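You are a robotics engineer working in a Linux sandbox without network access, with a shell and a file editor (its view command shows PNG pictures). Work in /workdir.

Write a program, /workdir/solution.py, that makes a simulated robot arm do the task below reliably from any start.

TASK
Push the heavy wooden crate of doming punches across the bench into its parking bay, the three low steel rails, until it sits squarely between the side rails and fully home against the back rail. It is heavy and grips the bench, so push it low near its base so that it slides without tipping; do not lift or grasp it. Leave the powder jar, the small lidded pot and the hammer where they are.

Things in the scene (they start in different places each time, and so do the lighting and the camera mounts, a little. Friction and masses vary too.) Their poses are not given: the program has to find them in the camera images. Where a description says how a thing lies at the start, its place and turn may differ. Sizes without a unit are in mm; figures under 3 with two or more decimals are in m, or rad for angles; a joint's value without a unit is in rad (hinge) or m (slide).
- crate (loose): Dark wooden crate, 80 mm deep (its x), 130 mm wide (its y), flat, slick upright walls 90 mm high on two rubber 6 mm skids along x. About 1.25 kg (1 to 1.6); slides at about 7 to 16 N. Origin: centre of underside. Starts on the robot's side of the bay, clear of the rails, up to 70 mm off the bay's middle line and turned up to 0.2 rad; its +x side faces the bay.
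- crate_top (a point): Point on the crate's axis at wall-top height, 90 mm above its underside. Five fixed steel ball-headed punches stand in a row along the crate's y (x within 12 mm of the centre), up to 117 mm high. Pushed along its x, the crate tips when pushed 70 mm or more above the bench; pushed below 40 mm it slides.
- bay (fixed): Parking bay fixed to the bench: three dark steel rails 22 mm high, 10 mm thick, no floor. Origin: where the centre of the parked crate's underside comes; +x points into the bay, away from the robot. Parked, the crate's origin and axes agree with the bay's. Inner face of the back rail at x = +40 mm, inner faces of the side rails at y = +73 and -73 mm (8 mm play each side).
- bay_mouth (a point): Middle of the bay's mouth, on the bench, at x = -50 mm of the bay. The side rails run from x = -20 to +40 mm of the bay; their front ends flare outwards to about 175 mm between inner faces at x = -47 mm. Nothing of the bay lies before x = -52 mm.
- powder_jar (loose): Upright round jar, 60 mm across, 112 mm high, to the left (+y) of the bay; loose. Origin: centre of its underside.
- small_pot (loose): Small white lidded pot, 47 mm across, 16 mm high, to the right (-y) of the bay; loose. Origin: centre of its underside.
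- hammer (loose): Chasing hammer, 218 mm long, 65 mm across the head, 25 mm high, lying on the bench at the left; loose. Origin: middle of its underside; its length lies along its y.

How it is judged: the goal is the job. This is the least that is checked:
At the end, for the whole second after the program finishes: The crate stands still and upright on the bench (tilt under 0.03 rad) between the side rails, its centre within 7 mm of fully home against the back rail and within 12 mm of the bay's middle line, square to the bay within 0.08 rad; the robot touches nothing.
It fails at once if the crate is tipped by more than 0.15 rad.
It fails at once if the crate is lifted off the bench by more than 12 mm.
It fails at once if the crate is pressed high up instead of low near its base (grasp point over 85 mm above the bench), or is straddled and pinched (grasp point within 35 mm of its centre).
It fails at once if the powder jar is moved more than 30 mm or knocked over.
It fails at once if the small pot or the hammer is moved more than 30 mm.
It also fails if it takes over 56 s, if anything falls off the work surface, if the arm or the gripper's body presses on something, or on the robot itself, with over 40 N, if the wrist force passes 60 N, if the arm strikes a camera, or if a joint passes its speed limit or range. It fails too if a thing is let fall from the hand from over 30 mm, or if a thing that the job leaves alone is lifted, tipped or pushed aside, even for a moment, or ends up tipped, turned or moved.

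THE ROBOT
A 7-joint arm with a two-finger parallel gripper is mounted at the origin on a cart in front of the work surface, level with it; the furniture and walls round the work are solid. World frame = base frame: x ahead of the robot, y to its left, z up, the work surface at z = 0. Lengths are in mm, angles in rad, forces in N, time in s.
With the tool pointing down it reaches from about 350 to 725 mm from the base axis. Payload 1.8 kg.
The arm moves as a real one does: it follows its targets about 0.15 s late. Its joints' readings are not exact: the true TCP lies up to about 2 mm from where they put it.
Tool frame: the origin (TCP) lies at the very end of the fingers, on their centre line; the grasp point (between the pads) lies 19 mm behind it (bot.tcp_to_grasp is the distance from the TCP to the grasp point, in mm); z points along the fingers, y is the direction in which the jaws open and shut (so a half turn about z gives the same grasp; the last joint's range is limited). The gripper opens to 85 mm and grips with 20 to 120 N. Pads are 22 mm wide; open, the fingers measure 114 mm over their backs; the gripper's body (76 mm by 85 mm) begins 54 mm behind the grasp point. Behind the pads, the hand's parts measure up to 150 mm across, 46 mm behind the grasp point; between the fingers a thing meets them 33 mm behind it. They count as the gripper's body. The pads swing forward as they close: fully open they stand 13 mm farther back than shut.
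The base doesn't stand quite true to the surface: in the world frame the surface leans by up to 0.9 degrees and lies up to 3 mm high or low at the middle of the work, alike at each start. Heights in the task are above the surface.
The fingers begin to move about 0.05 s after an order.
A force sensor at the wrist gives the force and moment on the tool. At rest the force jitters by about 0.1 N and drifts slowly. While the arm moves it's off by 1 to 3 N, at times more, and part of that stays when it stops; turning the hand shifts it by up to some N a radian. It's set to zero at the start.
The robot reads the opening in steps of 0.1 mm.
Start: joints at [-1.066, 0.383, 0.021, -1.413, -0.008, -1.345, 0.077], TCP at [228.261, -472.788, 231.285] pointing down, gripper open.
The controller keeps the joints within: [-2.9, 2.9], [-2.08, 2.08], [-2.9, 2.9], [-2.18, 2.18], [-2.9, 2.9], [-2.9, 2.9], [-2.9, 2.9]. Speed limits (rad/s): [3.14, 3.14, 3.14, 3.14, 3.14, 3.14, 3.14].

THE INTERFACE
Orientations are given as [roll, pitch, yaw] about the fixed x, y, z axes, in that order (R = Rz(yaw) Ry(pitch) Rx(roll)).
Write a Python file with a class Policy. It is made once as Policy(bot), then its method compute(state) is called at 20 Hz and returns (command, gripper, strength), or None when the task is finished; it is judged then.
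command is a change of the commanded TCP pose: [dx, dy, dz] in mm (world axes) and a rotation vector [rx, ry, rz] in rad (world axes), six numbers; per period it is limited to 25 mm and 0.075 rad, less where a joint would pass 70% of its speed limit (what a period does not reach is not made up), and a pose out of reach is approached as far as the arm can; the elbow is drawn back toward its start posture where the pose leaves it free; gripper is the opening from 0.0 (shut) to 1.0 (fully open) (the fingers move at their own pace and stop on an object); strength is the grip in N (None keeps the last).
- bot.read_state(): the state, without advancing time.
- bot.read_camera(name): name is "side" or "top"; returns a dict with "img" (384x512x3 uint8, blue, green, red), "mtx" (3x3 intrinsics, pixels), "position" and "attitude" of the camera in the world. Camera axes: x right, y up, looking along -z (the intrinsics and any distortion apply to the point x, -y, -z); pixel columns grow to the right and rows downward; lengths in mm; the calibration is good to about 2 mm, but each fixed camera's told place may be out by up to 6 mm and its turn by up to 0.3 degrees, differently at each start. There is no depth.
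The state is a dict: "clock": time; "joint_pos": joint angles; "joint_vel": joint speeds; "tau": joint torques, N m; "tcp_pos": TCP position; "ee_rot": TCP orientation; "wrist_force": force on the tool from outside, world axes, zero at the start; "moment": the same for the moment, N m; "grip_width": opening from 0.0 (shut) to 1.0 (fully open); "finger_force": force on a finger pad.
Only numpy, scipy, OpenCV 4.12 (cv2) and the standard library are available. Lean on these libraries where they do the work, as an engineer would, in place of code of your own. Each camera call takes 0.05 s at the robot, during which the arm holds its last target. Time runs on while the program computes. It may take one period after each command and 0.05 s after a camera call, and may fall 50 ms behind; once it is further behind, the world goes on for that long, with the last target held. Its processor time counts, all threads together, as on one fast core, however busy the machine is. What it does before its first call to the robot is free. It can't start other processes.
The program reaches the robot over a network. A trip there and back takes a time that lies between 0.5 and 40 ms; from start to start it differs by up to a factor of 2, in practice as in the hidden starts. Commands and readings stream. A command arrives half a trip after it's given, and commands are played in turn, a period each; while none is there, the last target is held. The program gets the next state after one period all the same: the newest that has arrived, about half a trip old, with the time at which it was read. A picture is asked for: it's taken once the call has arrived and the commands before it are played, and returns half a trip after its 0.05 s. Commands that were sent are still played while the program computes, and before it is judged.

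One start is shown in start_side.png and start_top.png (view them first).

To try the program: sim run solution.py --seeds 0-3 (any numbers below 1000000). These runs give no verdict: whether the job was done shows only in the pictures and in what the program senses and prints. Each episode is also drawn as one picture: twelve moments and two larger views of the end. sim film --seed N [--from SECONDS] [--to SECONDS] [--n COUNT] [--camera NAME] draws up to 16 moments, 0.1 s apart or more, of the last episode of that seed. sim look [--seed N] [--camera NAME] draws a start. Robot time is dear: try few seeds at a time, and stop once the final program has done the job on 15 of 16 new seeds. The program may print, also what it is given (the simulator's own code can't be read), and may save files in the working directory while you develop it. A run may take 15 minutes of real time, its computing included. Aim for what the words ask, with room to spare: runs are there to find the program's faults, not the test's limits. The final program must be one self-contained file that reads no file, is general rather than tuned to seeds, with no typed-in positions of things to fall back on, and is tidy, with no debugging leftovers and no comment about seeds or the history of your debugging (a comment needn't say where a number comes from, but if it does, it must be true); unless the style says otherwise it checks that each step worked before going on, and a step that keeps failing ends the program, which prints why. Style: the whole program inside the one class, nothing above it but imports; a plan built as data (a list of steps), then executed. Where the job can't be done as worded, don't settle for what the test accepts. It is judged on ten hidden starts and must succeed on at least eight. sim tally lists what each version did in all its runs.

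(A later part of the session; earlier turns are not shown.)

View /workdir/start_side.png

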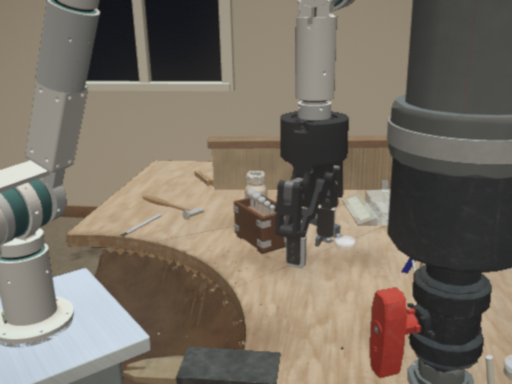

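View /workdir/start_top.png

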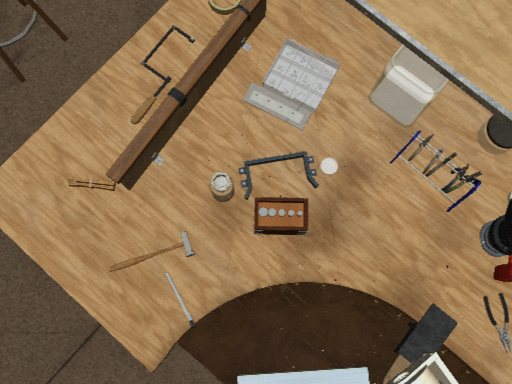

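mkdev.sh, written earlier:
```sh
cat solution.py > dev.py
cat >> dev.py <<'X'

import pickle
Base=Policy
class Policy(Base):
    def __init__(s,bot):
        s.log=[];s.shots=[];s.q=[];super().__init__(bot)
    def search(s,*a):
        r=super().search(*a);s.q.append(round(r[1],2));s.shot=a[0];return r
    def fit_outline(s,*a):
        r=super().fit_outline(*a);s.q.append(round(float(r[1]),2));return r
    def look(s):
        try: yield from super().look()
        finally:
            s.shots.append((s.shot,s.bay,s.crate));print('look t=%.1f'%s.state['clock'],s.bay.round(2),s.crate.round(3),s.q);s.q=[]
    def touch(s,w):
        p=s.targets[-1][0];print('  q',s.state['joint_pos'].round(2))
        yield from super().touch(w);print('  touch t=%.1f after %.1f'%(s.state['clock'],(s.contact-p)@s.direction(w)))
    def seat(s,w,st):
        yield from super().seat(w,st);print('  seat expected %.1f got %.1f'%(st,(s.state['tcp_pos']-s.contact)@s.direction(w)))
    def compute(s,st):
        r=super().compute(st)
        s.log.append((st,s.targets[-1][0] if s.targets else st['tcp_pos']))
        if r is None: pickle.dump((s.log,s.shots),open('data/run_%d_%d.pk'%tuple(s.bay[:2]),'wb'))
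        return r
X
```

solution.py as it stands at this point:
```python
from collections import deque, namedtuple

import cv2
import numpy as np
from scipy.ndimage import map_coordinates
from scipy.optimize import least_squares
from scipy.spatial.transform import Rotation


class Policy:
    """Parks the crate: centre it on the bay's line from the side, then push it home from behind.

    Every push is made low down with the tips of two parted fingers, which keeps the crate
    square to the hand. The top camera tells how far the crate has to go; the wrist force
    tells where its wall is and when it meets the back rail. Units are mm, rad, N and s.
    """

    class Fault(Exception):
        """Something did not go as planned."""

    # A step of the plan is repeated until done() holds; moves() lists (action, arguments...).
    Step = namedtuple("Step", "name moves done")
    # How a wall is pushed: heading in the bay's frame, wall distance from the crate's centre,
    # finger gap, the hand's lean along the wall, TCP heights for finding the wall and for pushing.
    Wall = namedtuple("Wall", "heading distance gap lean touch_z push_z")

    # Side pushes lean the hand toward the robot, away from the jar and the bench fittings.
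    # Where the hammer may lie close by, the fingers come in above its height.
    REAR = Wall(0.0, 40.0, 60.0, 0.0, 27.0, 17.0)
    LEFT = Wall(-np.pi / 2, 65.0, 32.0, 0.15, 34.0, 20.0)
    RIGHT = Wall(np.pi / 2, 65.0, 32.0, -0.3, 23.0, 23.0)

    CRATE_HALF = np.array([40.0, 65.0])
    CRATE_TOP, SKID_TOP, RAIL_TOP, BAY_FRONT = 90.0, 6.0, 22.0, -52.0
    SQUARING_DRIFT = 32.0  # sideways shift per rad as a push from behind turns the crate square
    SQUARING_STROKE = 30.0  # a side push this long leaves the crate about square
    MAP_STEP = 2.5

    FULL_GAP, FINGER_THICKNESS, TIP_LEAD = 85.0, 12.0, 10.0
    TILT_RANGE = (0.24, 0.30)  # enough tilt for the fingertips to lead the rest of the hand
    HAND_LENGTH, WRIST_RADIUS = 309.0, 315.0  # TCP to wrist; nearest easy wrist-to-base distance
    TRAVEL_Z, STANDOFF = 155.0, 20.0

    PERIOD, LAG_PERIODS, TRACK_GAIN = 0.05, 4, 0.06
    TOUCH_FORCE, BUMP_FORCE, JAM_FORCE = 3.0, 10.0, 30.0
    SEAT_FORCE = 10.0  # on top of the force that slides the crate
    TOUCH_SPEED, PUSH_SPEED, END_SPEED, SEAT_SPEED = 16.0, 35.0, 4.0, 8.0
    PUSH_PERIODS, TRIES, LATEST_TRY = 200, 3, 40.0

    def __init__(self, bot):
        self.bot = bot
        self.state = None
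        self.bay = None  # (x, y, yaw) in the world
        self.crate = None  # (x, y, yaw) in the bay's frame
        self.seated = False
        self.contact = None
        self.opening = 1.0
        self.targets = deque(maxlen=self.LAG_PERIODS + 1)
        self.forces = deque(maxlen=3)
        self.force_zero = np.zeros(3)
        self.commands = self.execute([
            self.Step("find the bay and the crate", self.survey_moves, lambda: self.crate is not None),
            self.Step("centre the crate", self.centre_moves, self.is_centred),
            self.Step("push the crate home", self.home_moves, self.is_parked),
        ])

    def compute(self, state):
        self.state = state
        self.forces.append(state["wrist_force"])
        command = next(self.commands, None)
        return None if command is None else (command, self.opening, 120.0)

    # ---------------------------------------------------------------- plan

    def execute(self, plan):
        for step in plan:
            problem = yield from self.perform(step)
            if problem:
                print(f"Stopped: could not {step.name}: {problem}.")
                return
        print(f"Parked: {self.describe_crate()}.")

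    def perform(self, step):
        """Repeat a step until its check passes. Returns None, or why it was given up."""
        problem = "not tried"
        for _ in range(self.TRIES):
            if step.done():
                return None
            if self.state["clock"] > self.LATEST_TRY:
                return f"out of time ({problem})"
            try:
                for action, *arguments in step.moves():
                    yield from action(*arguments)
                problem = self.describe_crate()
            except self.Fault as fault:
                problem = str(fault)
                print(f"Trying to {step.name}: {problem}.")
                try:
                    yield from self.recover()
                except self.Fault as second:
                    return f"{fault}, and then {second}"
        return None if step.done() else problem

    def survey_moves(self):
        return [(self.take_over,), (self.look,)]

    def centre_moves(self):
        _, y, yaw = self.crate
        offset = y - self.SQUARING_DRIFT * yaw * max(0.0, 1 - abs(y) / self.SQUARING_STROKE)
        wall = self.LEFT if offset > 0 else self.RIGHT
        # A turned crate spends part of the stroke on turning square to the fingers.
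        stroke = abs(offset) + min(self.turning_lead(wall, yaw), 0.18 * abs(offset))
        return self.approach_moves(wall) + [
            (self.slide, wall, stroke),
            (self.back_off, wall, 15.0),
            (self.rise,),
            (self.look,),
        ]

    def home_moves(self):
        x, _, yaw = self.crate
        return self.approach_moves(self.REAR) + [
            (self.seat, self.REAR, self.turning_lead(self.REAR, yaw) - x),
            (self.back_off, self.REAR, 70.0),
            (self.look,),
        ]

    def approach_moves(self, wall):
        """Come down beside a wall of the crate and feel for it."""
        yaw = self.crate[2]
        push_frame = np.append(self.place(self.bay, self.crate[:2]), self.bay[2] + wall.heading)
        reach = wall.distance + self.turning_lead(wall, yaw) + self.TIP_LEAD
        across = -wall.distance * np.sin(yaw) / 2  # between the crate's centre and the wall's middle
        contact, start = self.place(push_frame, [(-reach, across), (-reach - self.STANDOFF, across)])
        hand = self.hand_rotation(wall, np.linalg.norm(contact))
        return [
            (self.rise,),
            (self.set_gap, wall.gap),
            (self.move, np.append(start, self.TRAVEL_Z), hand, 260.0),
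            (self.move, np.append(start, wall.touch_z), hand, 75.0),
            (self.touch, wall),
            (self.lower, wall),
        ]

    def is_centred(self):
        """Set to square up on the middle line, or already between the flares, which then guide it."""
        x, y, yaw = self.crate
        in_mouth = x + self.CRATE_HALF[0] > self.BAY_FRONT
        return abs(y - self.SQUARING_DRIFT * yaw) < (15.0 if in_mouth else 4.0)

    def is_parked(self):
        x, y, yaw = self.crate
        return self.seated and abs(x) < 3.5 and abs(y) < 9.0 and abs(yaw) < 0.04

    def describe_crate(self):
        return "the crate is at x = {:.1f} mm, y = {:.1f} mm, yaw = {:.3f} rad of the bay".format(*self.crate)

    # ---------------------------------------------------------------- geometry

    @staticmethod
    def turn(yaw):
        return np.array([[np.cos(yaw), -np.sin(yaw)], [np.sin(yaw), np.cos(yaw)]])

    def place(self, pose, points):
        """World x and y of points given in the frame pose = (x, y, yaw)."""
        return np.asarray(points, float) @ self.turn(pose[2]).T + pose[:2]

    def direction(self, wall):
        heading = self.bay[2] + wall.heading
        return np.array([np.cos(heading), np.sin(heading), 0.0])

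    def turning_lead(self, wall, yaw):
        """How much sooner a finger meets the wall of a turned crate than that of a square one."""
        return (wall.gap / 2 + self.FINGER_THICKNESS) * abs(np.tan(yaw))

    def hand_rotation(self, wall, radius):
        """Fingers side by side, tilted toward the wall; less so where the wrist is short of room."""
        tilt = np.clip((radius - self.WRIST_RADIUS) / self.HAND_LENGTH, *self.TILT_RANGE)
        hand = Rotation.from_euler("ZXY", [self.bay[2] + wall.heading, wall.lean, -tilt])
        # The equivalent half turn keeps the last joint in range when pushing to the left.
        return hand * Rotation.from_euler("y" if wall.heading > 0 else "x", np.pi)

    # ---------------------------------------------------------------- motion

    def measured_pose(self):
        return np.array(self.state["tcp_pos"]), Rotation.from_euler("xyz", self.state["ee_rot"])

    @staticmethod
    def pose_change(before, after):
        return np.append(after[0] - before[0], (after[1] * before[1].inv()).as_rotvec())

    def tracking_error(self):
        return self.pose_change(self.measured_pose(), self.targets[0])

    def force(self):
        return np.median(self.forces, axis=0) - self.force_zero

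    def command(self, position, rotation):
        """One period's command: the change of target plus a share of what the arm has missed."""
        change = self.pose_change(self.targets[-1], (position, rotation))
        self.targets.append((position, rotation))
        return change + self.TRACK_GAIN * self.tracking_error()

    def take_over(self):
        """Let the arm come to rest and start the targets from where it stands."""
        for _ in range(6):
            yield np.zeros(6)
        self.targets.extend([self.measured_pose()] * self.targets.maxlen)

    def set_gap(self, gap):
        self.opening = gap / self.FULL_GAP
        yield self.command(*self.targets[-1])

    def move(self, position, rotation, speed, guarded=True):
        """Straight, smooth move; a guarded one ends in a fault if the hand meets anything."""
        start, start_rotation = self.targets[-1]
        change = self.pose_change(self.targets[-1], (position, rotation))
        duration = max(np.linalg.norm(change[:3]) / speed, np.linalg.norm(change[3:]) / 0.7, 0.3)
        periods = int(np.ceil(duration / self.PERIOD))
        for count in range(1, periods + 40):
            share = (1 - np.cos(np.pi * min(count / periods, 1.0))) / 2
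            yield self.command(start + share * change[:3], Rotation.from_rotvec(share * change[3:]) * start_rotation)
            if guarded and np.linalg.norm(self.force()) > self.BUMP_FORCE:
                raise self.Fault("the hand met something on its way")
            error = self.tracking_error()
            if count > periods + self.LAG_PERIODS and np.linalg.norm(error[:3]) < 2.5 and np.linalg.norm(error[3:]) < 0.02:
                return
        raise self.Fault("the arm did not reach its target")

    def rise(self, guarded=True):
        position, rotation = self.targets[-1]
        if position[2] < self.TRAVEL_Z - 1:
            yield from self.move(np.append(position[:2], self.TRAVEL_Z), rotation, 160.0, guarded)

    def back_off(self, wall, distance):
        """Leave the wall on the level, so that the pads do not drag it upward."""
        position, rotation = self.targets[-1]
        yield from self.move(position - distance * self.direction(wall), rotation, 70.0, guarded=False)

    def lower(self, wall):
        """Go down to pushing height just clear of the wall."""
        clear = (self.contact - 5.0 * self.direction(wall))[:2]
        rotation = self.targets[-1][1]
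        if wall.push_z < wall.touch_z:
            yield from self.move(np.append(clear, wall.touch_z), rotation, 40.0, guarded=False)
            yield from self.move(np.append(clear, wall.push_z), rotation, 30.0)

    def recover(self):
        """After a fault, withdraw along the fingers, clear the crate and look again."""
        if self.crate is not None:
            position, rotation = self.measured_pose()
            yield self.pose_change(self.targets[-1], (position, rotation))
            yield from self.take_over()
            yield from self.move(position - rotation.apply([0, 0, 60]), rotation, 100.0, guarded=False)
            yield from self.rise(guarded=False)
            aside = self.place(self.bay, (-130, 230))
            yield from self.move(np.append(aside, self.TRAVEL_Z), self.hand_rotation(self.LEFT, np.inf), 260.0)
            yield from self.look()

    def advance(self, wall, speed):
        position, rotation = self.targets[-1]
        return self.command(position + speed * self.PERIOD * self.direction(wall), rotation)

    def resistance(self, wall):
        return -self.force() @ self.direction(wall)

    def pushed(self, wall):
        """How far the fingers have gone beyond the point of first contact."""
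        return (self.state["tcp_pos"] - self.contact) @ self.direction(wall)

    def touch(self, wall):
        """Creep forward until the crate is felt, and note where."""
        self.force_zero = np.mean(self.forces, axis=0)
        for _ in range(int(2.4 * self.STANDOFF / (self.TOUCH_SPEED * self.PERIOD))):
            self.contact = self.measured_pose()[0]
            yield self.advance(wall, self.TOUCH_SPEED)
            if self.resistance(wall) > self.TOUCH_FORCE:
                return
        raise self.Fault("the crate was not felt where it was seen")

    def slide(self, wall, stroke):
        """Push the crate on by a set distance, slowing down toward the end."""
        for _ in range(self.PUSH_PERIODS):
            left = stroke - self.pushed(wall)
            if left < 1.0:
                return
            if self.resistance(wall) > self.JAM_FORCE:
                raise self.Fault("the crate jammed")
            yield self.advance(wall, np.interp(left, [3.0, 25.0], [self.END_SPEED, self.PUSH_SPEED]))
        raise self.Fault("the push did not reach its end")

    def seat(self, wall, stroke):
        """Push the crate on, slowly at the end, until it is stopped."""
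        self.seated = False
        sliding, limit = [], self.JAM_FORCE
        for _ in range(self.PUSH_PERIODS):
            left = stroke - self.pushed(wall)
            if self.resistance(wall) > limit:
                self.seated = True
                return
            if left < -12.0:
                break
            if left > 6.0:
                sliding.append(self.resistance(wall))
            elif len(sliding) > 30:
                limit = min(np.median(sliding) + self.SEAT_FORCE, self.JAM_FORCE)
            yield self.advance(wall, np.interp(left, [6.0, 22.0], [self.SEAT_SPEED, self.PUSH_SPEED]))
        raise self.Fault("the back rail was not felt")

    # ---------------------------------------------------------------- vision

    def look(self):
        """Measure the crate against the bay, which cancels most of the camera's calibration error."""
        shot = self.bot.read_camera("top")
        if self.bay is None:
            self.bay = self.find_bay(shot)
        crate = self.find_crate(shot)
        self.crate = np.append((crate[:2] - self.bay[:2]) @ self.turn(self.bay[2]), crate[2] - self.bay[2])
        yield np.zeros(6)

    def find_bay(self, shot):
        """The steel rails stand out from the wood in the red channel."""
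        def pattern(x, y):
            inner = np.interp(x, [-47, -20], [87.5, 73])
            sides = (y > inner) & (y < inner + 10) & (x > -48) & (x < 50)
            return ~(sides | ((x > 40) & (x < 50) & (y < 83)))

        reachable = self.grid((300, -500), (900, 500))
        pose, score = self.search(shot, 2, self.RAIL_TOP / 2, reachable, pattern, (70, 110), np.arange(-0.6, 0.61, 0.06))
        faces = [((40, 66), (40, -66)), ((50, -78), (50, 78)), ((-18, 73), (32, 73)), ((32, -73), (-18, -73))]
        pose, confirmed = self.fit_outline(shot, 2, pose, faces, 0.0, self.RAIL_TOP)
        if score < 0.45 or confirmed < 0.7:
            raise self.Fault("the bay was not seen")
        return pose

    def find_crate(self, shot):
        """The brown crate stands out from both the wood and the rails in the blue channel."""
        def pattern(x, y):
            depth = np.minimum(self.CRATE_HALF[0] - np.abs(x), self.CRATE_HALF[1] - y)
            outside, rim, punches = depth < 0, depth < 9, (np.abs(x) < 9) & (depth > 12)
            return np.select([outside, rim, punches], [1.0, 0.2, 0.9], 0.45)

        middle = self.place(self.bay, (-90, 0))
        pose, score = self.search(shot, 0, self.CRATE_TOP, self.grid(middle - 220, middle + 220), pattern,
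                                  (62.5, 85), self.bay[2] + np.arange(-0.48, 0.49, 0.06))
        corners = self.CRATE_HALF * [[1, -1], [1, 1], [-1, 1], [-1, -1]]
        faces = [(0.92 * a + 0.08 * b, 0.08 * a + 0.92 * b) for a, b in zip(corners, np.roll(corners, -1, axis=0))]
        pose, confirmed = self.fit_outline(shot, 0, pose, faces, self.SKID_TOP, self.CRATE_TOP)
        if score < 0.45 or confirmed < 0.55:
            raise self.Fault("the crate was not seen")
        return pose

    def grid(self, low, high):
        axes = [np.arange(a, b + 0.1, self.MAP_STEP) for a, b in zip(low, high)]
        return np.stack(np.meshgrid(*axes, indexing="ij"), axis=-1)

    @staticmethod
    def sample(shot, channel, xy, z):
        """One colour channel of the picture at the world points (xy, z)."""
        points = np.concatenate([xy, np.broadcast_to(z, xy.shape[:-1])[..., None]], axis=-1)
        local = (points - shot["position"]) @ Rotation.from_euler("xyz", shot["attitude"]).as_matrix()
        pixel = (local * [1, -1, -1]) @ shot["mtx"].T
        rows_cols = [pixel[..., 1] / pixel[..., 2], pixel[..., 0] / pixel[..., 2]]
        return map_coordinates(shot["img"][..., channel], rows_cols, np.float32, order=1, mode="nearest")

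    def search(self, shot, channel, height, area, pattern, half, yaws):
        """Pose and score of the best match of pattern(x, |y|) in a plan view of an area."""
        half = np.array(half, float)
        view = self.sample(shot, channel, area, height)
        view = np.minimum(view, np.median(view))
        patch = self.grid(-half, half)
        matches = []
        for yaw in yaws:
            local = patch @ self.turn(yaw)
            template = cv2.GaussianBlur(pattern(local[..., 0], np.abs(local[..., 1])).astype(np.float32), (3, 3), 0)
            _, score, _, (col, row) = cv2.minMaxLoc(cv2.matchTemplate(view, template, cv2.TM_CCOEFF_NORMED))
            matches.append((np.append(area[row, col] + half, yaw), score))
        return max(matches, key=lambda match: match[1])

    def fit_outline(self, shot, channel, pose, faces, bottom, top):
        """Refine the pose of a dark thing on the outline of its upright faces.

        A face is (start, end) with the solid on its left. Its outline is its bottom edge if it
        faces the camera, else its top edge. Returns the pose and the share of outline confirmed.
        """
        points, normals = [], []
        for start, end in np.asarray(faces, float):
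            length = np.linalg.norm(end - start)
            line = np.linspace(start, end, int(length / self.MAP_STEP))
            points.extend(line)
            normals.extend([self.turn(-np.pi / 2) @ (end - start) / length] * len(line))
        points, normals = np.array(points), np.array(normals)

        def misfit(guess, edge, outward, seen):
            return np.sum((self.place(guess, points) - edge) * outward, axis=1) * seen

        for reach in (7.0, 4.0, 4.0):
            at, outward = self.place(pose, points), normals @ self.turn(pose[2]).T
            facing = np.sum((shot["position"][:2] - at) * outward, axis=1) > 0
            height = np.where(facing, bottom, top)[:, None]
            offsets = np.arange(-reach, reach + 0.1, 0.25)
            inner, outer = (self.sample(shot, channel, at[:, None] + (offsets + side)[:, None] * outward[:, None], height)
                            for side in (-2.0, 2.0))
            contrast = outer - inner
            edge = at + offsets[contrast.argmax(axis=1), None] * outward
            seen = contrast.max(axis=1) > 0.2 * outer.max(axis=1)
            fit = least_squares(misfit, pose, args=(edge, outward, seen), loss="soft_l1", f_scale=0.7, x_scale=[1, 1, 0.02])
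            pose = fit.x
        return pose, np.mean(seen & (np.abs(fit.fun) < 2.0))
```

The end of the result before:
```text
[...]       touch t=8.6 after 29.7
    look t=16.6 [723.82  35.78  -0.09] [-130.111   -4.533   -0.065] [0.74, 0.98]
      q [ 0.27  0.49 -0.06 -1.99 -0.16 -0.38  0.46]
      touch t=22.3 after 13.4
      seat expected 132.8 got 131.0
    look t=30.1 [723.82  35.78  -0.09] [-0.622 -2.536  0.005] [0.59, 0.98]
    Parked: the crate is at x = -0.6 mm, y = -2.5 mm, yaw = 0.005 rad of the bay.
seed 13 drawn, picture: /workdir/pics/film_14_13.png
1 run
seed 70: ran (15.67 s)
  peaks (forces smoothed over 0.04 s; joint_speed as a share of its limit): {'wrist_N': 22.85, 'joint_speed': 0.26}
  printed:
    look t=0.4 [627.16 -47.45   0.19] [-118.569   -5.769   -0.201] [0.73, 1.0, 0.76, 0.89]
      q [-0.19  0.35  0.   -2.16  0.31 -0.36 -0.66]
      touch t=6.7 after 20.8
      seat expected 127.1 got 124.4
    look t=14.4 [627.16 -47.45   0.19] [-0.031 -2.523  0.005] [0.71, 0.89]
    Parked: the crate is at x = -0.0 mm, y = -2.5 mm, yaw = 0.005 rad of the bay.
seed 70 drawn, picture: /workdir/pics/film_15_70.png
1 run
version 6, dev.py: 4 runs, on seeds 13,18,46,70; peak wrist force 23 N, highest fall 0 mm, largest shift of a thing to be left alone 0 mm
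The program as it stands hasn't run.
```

```bash
cd /workdir; python3 - <<'E'
s=open('solution.py').read()
def rep(a,b):
    global s
    assert s.count(a)==1,a
    s=s.replace(a,b)
rep('''        # The equivalent half turn keeps the last joint in range when pushing to the left.
        return hand * Rotation.from_euler("y" if wall.heading > 0 else "x", np.pi)
''','''        # For side pushes the equivalent half turn keeps the last joint in the middle of its range.
        return hand * Rotation.from_euler("x" if wall is self.REAR else "y", np.pi)
''')
rep('''        change = self.pose_change(self.targets[-1], (position, rotation))
        duration = max(np.linalg.norm(change[:3]) / speed, np.linalg.norm(change[3:]) / 0.7, 0.3)
''','''        # Blending angles about "pointing down" never turns the hand the way that winds up the wrist.
        down = Rotation.from_euler("x", np.pi)
        first, last = ((r * down).as_euler("xyz") for r in (start_rotation, rotation))
        duration = max(np.linalg.norm(position - start) / speed, np.linalg.norm(last - first) / self.TURN_SPEED, 0.3)
''')
rep('''            yield self.command(start + share * change[:3], Rotation.from_rotvec(share * change[3:]) * start_rotation)
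''','''            yield self.command(start + share * (position - start),
                               Rotation.from_euler("xyz", first + share * (last - first)) * down)
''')
rep('''    PUSH_PERIODS,''','''    TURN_SPEED = 0.8
    PUSH_PERIODS,''')
rep("if score < 0.45 or confirmed < 0.55","if score < 0.35 or confirmed < 0.6")
open('solution.py','w').write(s)
E
sh mkdev.sh; cp dev.py fault.py; cat >> fault.py <<'E'
Dev=Policy
class Policy(Dev):
    n=0;m=0
    def slide(s,w,st):
        s.n+=1
        yield from super().slide(w,st+(14 if s.n==1 else 0))
    def lower(s,w):
        if w is s.REAR and not s.m:
            s.m=1; raise s.Fault('injected')
        yield from super().lower(w)
E
sim run fault.py --seeds 47; sim tally | tail -2
```

```text
seed 47: ran (48.84 s, 0.42 s of it while the program computed)
  peaks (forces smoothed over 0.04 s; joint_speed as a share of its limit): {'wrist_N': 20.01, 'joint_speed': 0.34}
  printed:
    look t=0.8 [620.01  88.44  -0.16] [-111.621  -24.161    0.141] [0.74, 1.0, 0.77, 0.93]
      q [-0.3   0.44  0.17 -2.05  0.57 -0.42  1.04]
      touch t=6.4 after 13.4
    look t=11.0 [620.01  88.44  -0.16] [-106.829   17.602    0.029] [0.77, 0.96]
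      q [ 0.57  0.72  0.07 -1.52 -0.42 -1.05 -0.52]
      touch t=19.4 after 30.6
    look t=24.2 [620.01  88.44  -0.16] [-106.976   -1.19    -0.011] [0.78, 0.94]
      q [ 0.72  0.47 -0.34 -2.11 -0.04 -0.34  0.63]
      touch t=30.0 after 17.5
    Trying to push the crate home: injected.
    look t=34.4 [620.01  88.44  -0.16] [-106.99    -1.095   -0.01 ] [0.78, 0.94]
      q [ 0.71  0.46 -0.32 -2.11 -0.07 -0.34  0.66]
      touch t=40.2 after 17.4
      seat expected 107.4 got 107.1
    look t=47.5 [620.01  88.44  -0.16] [-0.265  0.333 -0.001] [0.63, 0.89]
    Parked: the crate is at x = -0.3 mm, y = 0.3 mm, yaw = -0.001 rad of the bay.
seed 47 drawn, picture: /workdir/pics/film_16_47.png
1 run
version 7, fault.py: 1 runs, on seeds 47; peak wrist force 20 N, highest fall 0 mm, largest shift of a thing to be left alone 0 mm
The program as it stands hasn't run.
```

```bash
cd /workdir; sim run solution.py --seeds 1000-1003; sim run solution.py --seeds 1004-1007; sim tally | tail -2
```

```text
seed 1000: ran (27.38 s, 1.84 s of it while the program computed)
  peaks (forces smoothed over 0.04 s; joint_speed as a share of its limit): {'wrist_N': 22.09, 'joint_speed': 0.27}
  printed:
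    Parked: the crate is at x = -0.5 mm, y = 1.1 mm, yaw = 0.004 rad of the bay.
seed 1001: ran (40.62 s, 1.41 s of it while the program computed)
  peaks (forces smoothed over 0.04 s; joint_speed as a share of its limit): {'wrist_N': 24.21, 'joint_speed': 0.29}
  printed:
    Parked: the crate is at x = -0.1 mm, y = -0.9 mm, yaw = -0.000 rad of the bay.
seed 1002: ran (29.71 s, 1.62 s of it while the program computed)
  peaks (forces smoothed over 0.04 s; joint_speed as a share of its limit): {'wrist_N': 21.54, 'joint_speed': 0.25}
  printed:
    Parked: the crate is at x = -0.2 mm, y = -2.7 mm, yaw = -0.002 rad of the bay.
seed 1003: ran (31.07 s, 1.32 s of it while the program computed)
  peaks (forces smoothed over 0.04 s; joint_speed as a share of its limit): {'wrist_N': 21.68, 'joint_speed': 0.24}
  printed:
    Parked: the crate is at x = -0.1 mm, y = -0.5 mm, yaw = -0.001 rad of the bay.
seed 1000 drawn, picture: /workdir/pics/film_20_1000.png
seed 1001 drawn, picture: /workdir/pics/film_20_1001.png
seed 1002 drawn, picture: /workdir/pics/film_20_1002.png
seed 1003 drawn, picture: /workdir/pics/film_20_1003.png
4 run
seed 1004: ran (29.59 s)
  peaks (forces smoothed over 0.04 s; joint_speed as a share of its limit): {'wrist_N': 20.66, 'joint_speed': 0.22}
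  printed:
    Parked: the crate is at x = -0.4 mm, y = 0.5 mm, yaw = 0.000 rad of the bay.
seed 1005: ran (31.47 s, 1.16 s of it while the program computed)
  peaks (forces smoothed over 0.04 s; joint_speed as a share of its limit): {'wrist_N': 19.7, 'joint_speed': 0.3}
  printed:
    Parked: the crate is at x = 0.0 mm, y = 3.4 mm, yaw = -0.003 rad of the bay.
seed 1006: ran (27.14 s, 1.49 s of it while the program computed)
  peaks (forces smoothed over 0.04 s; joint_speed as a share of its limit): {'wrist_N': 21.11, 'joint_speed': 0.27}
  printed:
    Parked: the crate is at x = -0.7 mm, y = -0.5 mm, yaw = 0.005 rad of the bay.
seed 1007: ran (32.12 s, 1.81 s of it while the program computed)
  peaks (forces smoothed over 0.04 s; joint_speed as a share of its limit): {'wrist_N': 22.96, 'joint_speed': 0.24}
  printed:
    Parked: the crate is at x = -0.2 mm, y = -0.1 mm, yaw = 0.001 rad of the bay.
seed 1004 drawn, picture: /workdir/pics/film_24_1004.png
seed 1005 drawn, picture: /workdir/pics/film_24_1005.png
seed 1006 drawn, picture: /workdir/pics/film_24_1006.png
seed 1007 drawn, picture: /workdir/pics/film_24_1007.png
4 run
version 7, fault.py: 1 runs, on seeds 47; peak wrist force 20 N, highest fall 0 mm, largest shift of a thing to be left alone 0 mm
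version 8, solution.py as it stands: 8 runs, on seeds 1000-1007; peak wrist force 24 N, highest fall 0 mm, largest shift of a thing to be left alone 0 mm
```

View /workdir/pics/film_20_1001.png

```bash
cd /workdir; sim run solution.py --seeds 1008-1011; sim run solution.py --seeds 1012-1015; sim tally | tail -1
```

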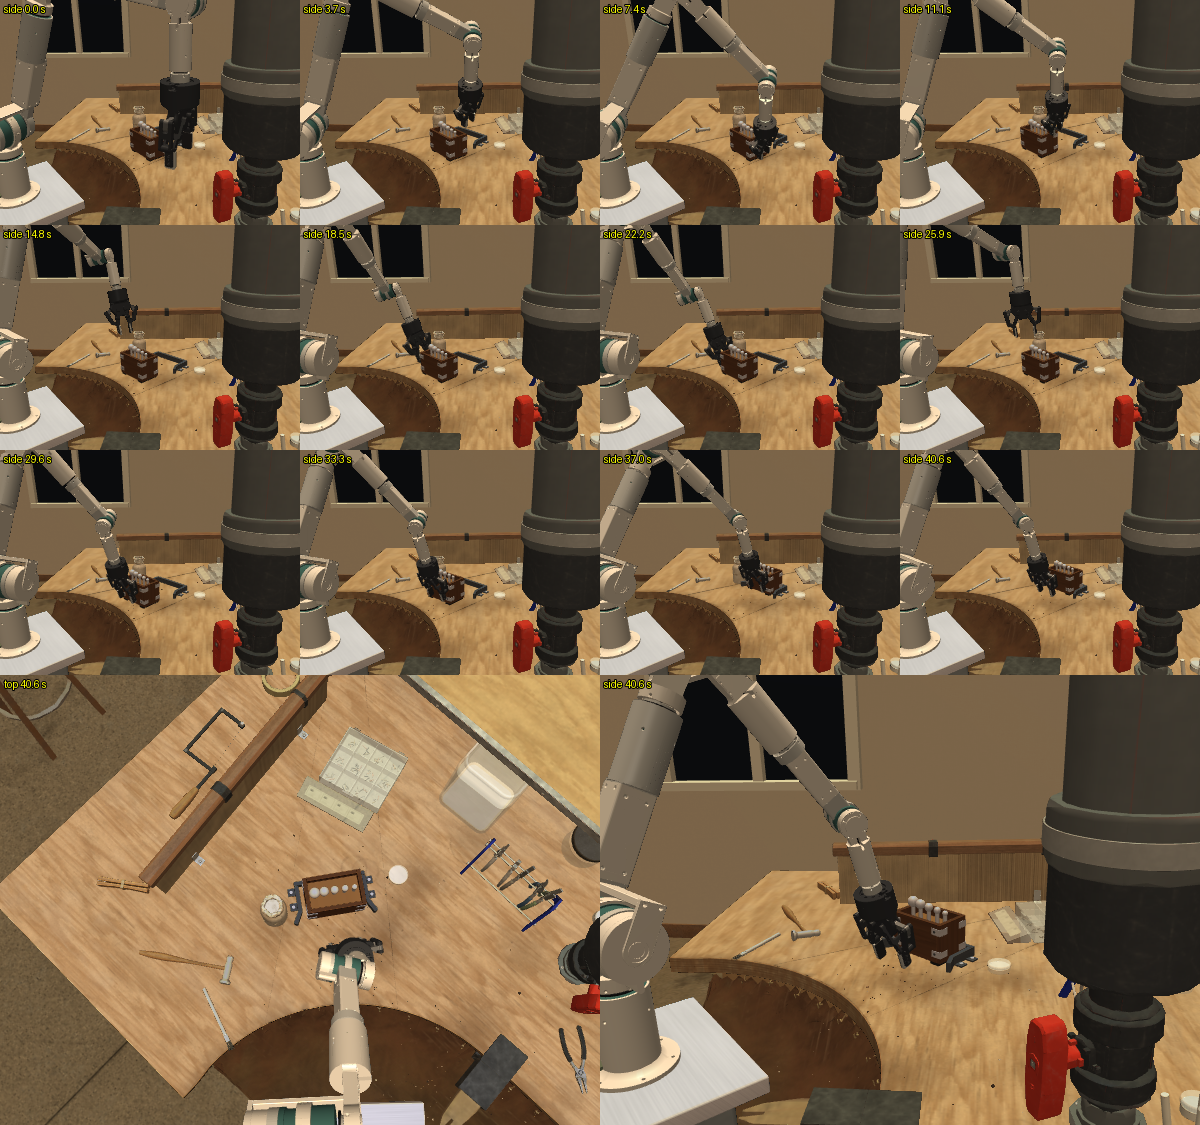

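```text
seed 1008: ran (29.57 s, 0.47 s of it while the program computed)
  peaks (forces smoothed over 0.04 s; joint_speed as a share of its limit): {'wrist_N': 22.37, 'joint_speed': 0.19}
  printed:
    Parked: the crate is at x = -0.8 mm, y = 1.3 mm, yaw = 0.009 rad of the bay.
seed 1009: ran (27.13 s, 0.38 s of it while the program computed)
  peaks (forces smoothed over 0.04 s; joint_speed as a share of its limit): {'wrist_N': 19.14, 'joint_speed': 0.36}
  printed:
    Parked: the crate is at x = -0.4 mm, y = -0.3 mm, yaw = 0.003 rad of the bay.
seed 1010: ran (30.37 s, 0.68 s of it while the program computed)
  peaks (forces smoothed over 0.04 s; joint_speed as a share of its limit): {'wrist_N': 23.99, 'joint_speed': 0.19}
  printed:
    Parked: the crate is at x = -0.5 mm, y = 1.0 mm, yaw = 0.010 rad of the bay.
seed 1011: ran (39.58 s, 1.43 s of it while the program computed)
  peaks (forces smoothed over 0.04 s; joint_speed as a share of its limit): {'wrist_N': 20.47, 'joint_speed': 0.28}
  printed:
    Parked: the crate is at x = -0.4 mm, y = -1.4 mm, yaw = 0.001 rad of the bay.
seed 1008 drawn, picture: /workdir/pics/film_28_1008.png
seed 1009 drawn, picture: /workdir/pics/film_28_1009.png
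seed 1010 drawn, picture: /workdir/pics/film_28_1010.png
seed 1011 drawn, picture: /workdir/pics/film_28_1011.png
4 run
seed 1012: ran (29.85 s, 0.59 s of it while the program computed)
  peaks (forces smoothed over 0.04 s; joint_speed as a share of its limit): {'wrist_N': 24.44, 'joint_speed': 0.25}
  printed:
    Parked: the crate is at x = -0.2 mm, y = -2.5 mm, yaw = -0.002 rad of the bay.
seed 1013: ran (27.12 s, 0.42 s of it while the program computed)
  peaks (forces smoothed over 0.04 s; joint_speed as a share of its limit): {'wrist_N': 21.34, 'joint_speed': 0.25}
  printed:
    Parked: the crate is at x = -0.5 mm, y = 1.1 mm, yaw = 0.007 rad of the bay.
seed 1014: ran (26.34 s, 0.34 s of it while the program computed)
  peaks (forces smoothed over 0.04 s; joint_speed as a share of its limit): {'wrist_N': 22.06, 'joint_speed': 0.21}
  printed:
    Parked: the crate is at x = -0.3 mm, y = 0.8 mm, yaw = 0.005 rad of the bay.
seed 1015: ran (26.03 s, 0.6 s of it while the program computed)
  peaks (forces smoothed over 0.04 s; joint_speed as a share of its limit): {'wrist_N': 23.07, 'joint_speed': 0.28}
  printed:
    Parked: the crate is at x = -0.1 mm, y = 1.5 mm, yaw = -0.002 rad of the bay.
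seed 1012 drawn, picture: /workdir/pics/film_32_1012.png
seed 1013 drawn, picture: /workdir/pics/film_32_1013.png
seed 1014 drawn, picture: /workdir/pics/film_32_1014.png
seed 1015 drawn, picture: /workdir/pics/film_32_1015.png
4 run
version 8, solution.py as it stands: 16 runs, on seeds 1000-1015; peak wrist force 24 N, highest fall 0 mm, largest shift of a thing to be left alone 0 mm
```

```bash
cd /workdir; python3 -c "
import cv2,glob,numpy as np
F=sorted(glob.glob('pics/film_*_10??.png'),key=lambda f:f[-8:]);I=[]
for f in F:
    i=cv2.resize(cv2.imread(f)[820:990,230:440],None,fx=2,fy=2,interpolation=cv2.INTER_CUBIC);cv2.putText(i,f[-8:-4],(5,20),0,.7,(0,0,0),2);I.append(i)
cv2.imwrite('pics/m.png',np.vstack([np.hstack(I[k:k+4]) for k in range(0,16,4)]))"; grep -n "dbg\|pickle\|open(" solution.py; sed -n 1,75p solution.py
```

View /workdir/pics/m.png

View /workdir/pics/film_28_1011.png

```text
from collections import deque, namedtuple

import cv2
import numpy as np
from scipy.ndimage import map_coordinates
from scipy.optimize import least_squares
from scipy.spatial.transform import Rotation


class Policy:
    """Parks the crate: centre it on the bay's line from the side, then push it home from behind.

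    Every push is made low down with the tips of two parted fingers, which keeps the crate
    square to the hand. The top camera tells how far the crate has to go; the wrist force
    tells where its wall is and when it meets the back rail. Units are mm, rad, N and s.
    """

    class Fault(Exception):
        """Something did not go as planned."""

    # A step of the plan is repeated until done() holds; moves() lists (action, arguments...).
    Step = namedtuple("Step", "name moves done")
    # How a wall is pushed: heading in the bay's frame, wall distance from the crate's centre,
    # finger gap, the hand's lean along the wall, TCP heights for finding the wall and for pushing.
    Wall = namedtuple("Wall", "heading distance gap lean touch_z push_z")

    # Side pushes lean the hand toward the robot, away from the jar and the bench fittings.
    # Where the hammer may lie close by, the fingers come in above its height.
    REAR = Wall(0.0, 40.0, 60.0, 0.0, 27.0, 17.0)
    LEFT = Wall(-np.pi / 2, 65.0, 32.0, 0.15, 34.0, 20.0)
    RIGHT = Wall(np.pi / 2, 65.0, 32.0, -0.3, 23.0, 23.0)

    CRATE_HALF = np.array([40.0, 65.0])
    CRATE_TOP, SKID_TOP, RAIL_TOP, BAY_FRONT = 90.0, 6.0, 22.0, -52.0
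    SQUARING_DRIFT = 32.0  # sideways shift per rad as a push from behind turns the crate square
    SQUARING_STROKE = 30.0  # a side push this long leaves the crate about square
    MAP_STEP = 2.5

    FULL_GAP, FINGER_THICKNESS, TIP_LEAD = 85.0, 12.0, 10.0
    TILT_RANGE = (0.24, 0.30)  # enough tilt for the fingertips to lead the rest of the hand
    HAND_LENGTH, WRIST_RADIUS = 309.0, 315.0  # TCP to wrist; nearest easy wrist-to-base distance
    TRAVEL_Z, STANDOFF = 155.0, 20.0

    PERIOD, LAG_PERIODS, TRACK_GAIN = 0.05, 4, 0.06
    TOUCH_FORCE, BUMP_FORCE, JAM_FORCE = 3.0, 10.0, 30.0
    SEAT_FORCE = 10.0  # on top of the force that slides the crate
    TOUCH_SPEED, PUSH_SPEED, END_SPEED, SEAT_SPEED = 16.0, 35.0, 4.0, 8.0
    TURN_SPEED = 0.8
    PUSH_PERIODS, TRIES, LATEST_TRY = 200, 3, 40.0

    def __init__(self, bot):
        self.bot = bot
        self.state = None
        self.bay = None  # (x, y, yaw) in the world
        self.crate = None  # (x, y, yaw) in the bay's frame
        self.seated = False
        self.contact = None
        self.opening = 1.0
        self.targets = deque(maxlen=self.LAG_PERIODS + 1)
        self.forces = deque(maxlen=3)
        self.force_zero = np.zeros(3)
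        self.commands = self.execute([
            self.Step("find the bay and the crate", self.survey_moves, lambda: self.crate is not None),
            self.Step("centre the crate", self.centre_moves, self.is_centred),
            self.Step("push the crate home", self.home_moves, self.is_parked),
        ])

    def compute(self, state):
        self.state = state
        self.forces.append(state["wrist_force"])
        command = next(self.commands, None)
        return None if command is None else (command, self.opening, 120.0)

    # ---------------------------------------------------------------- plan
```

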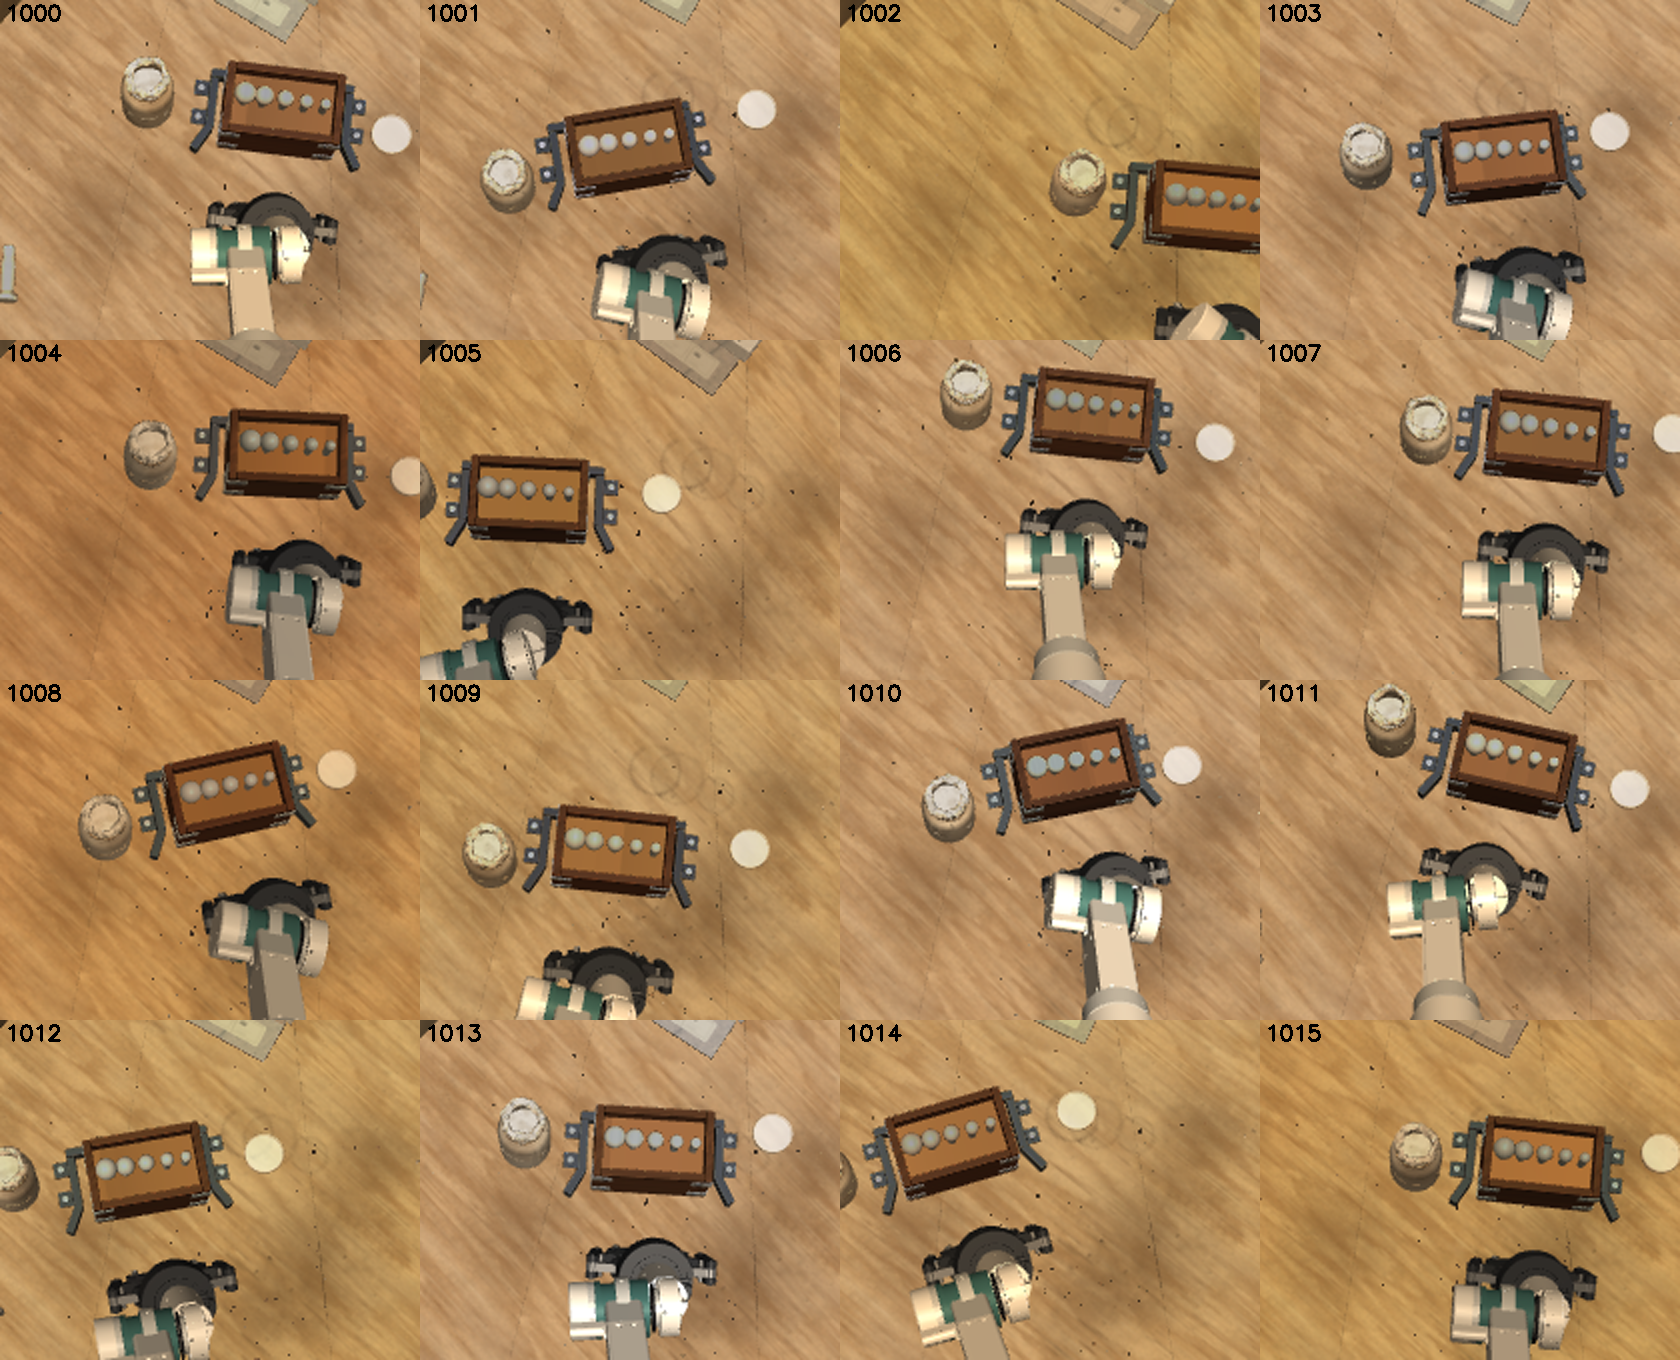

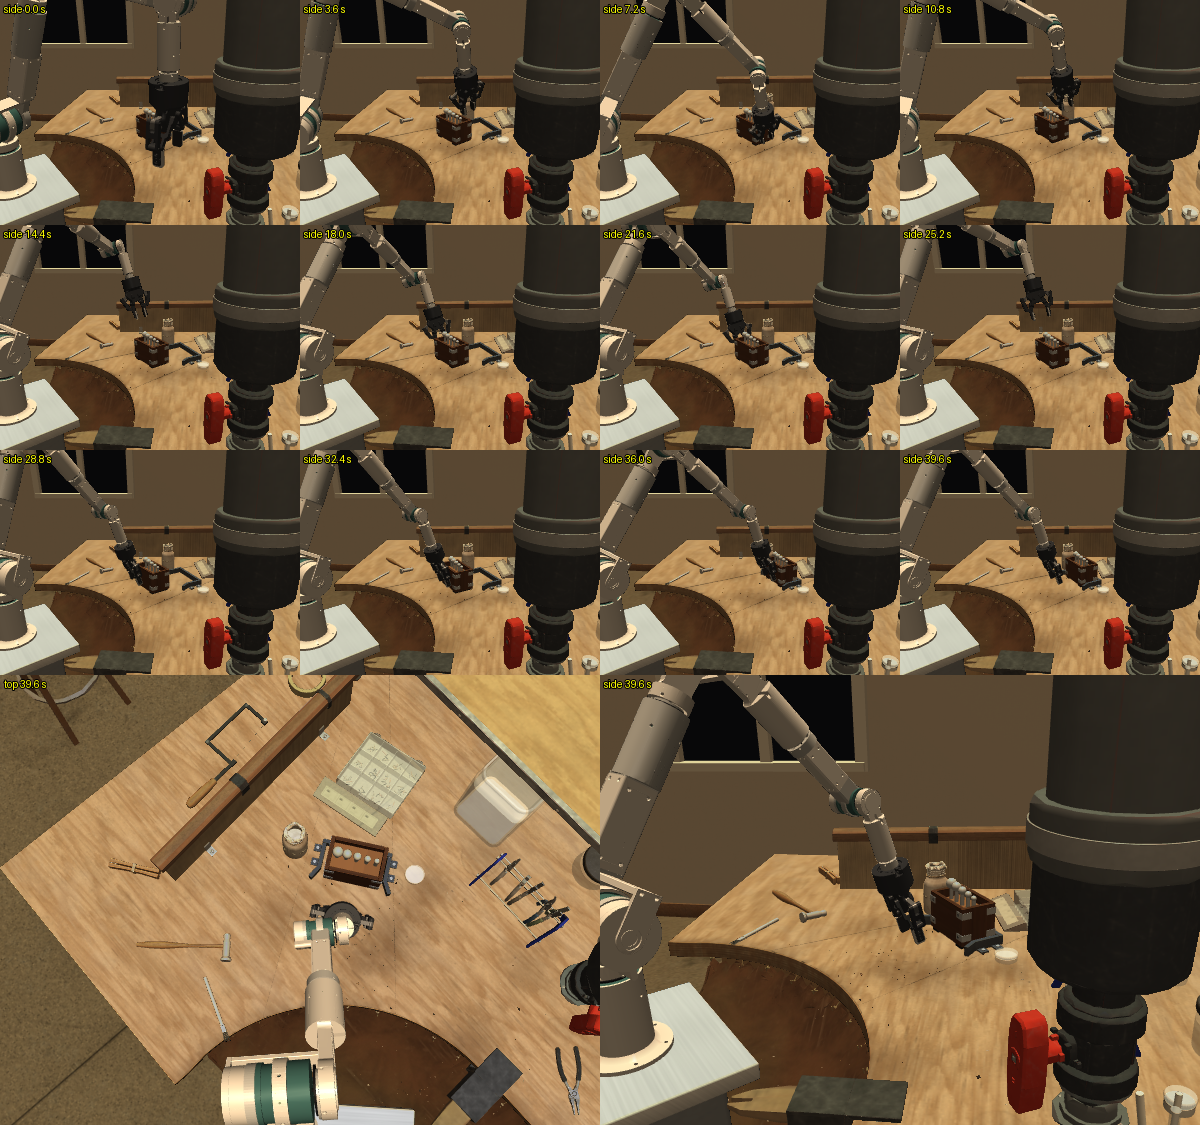

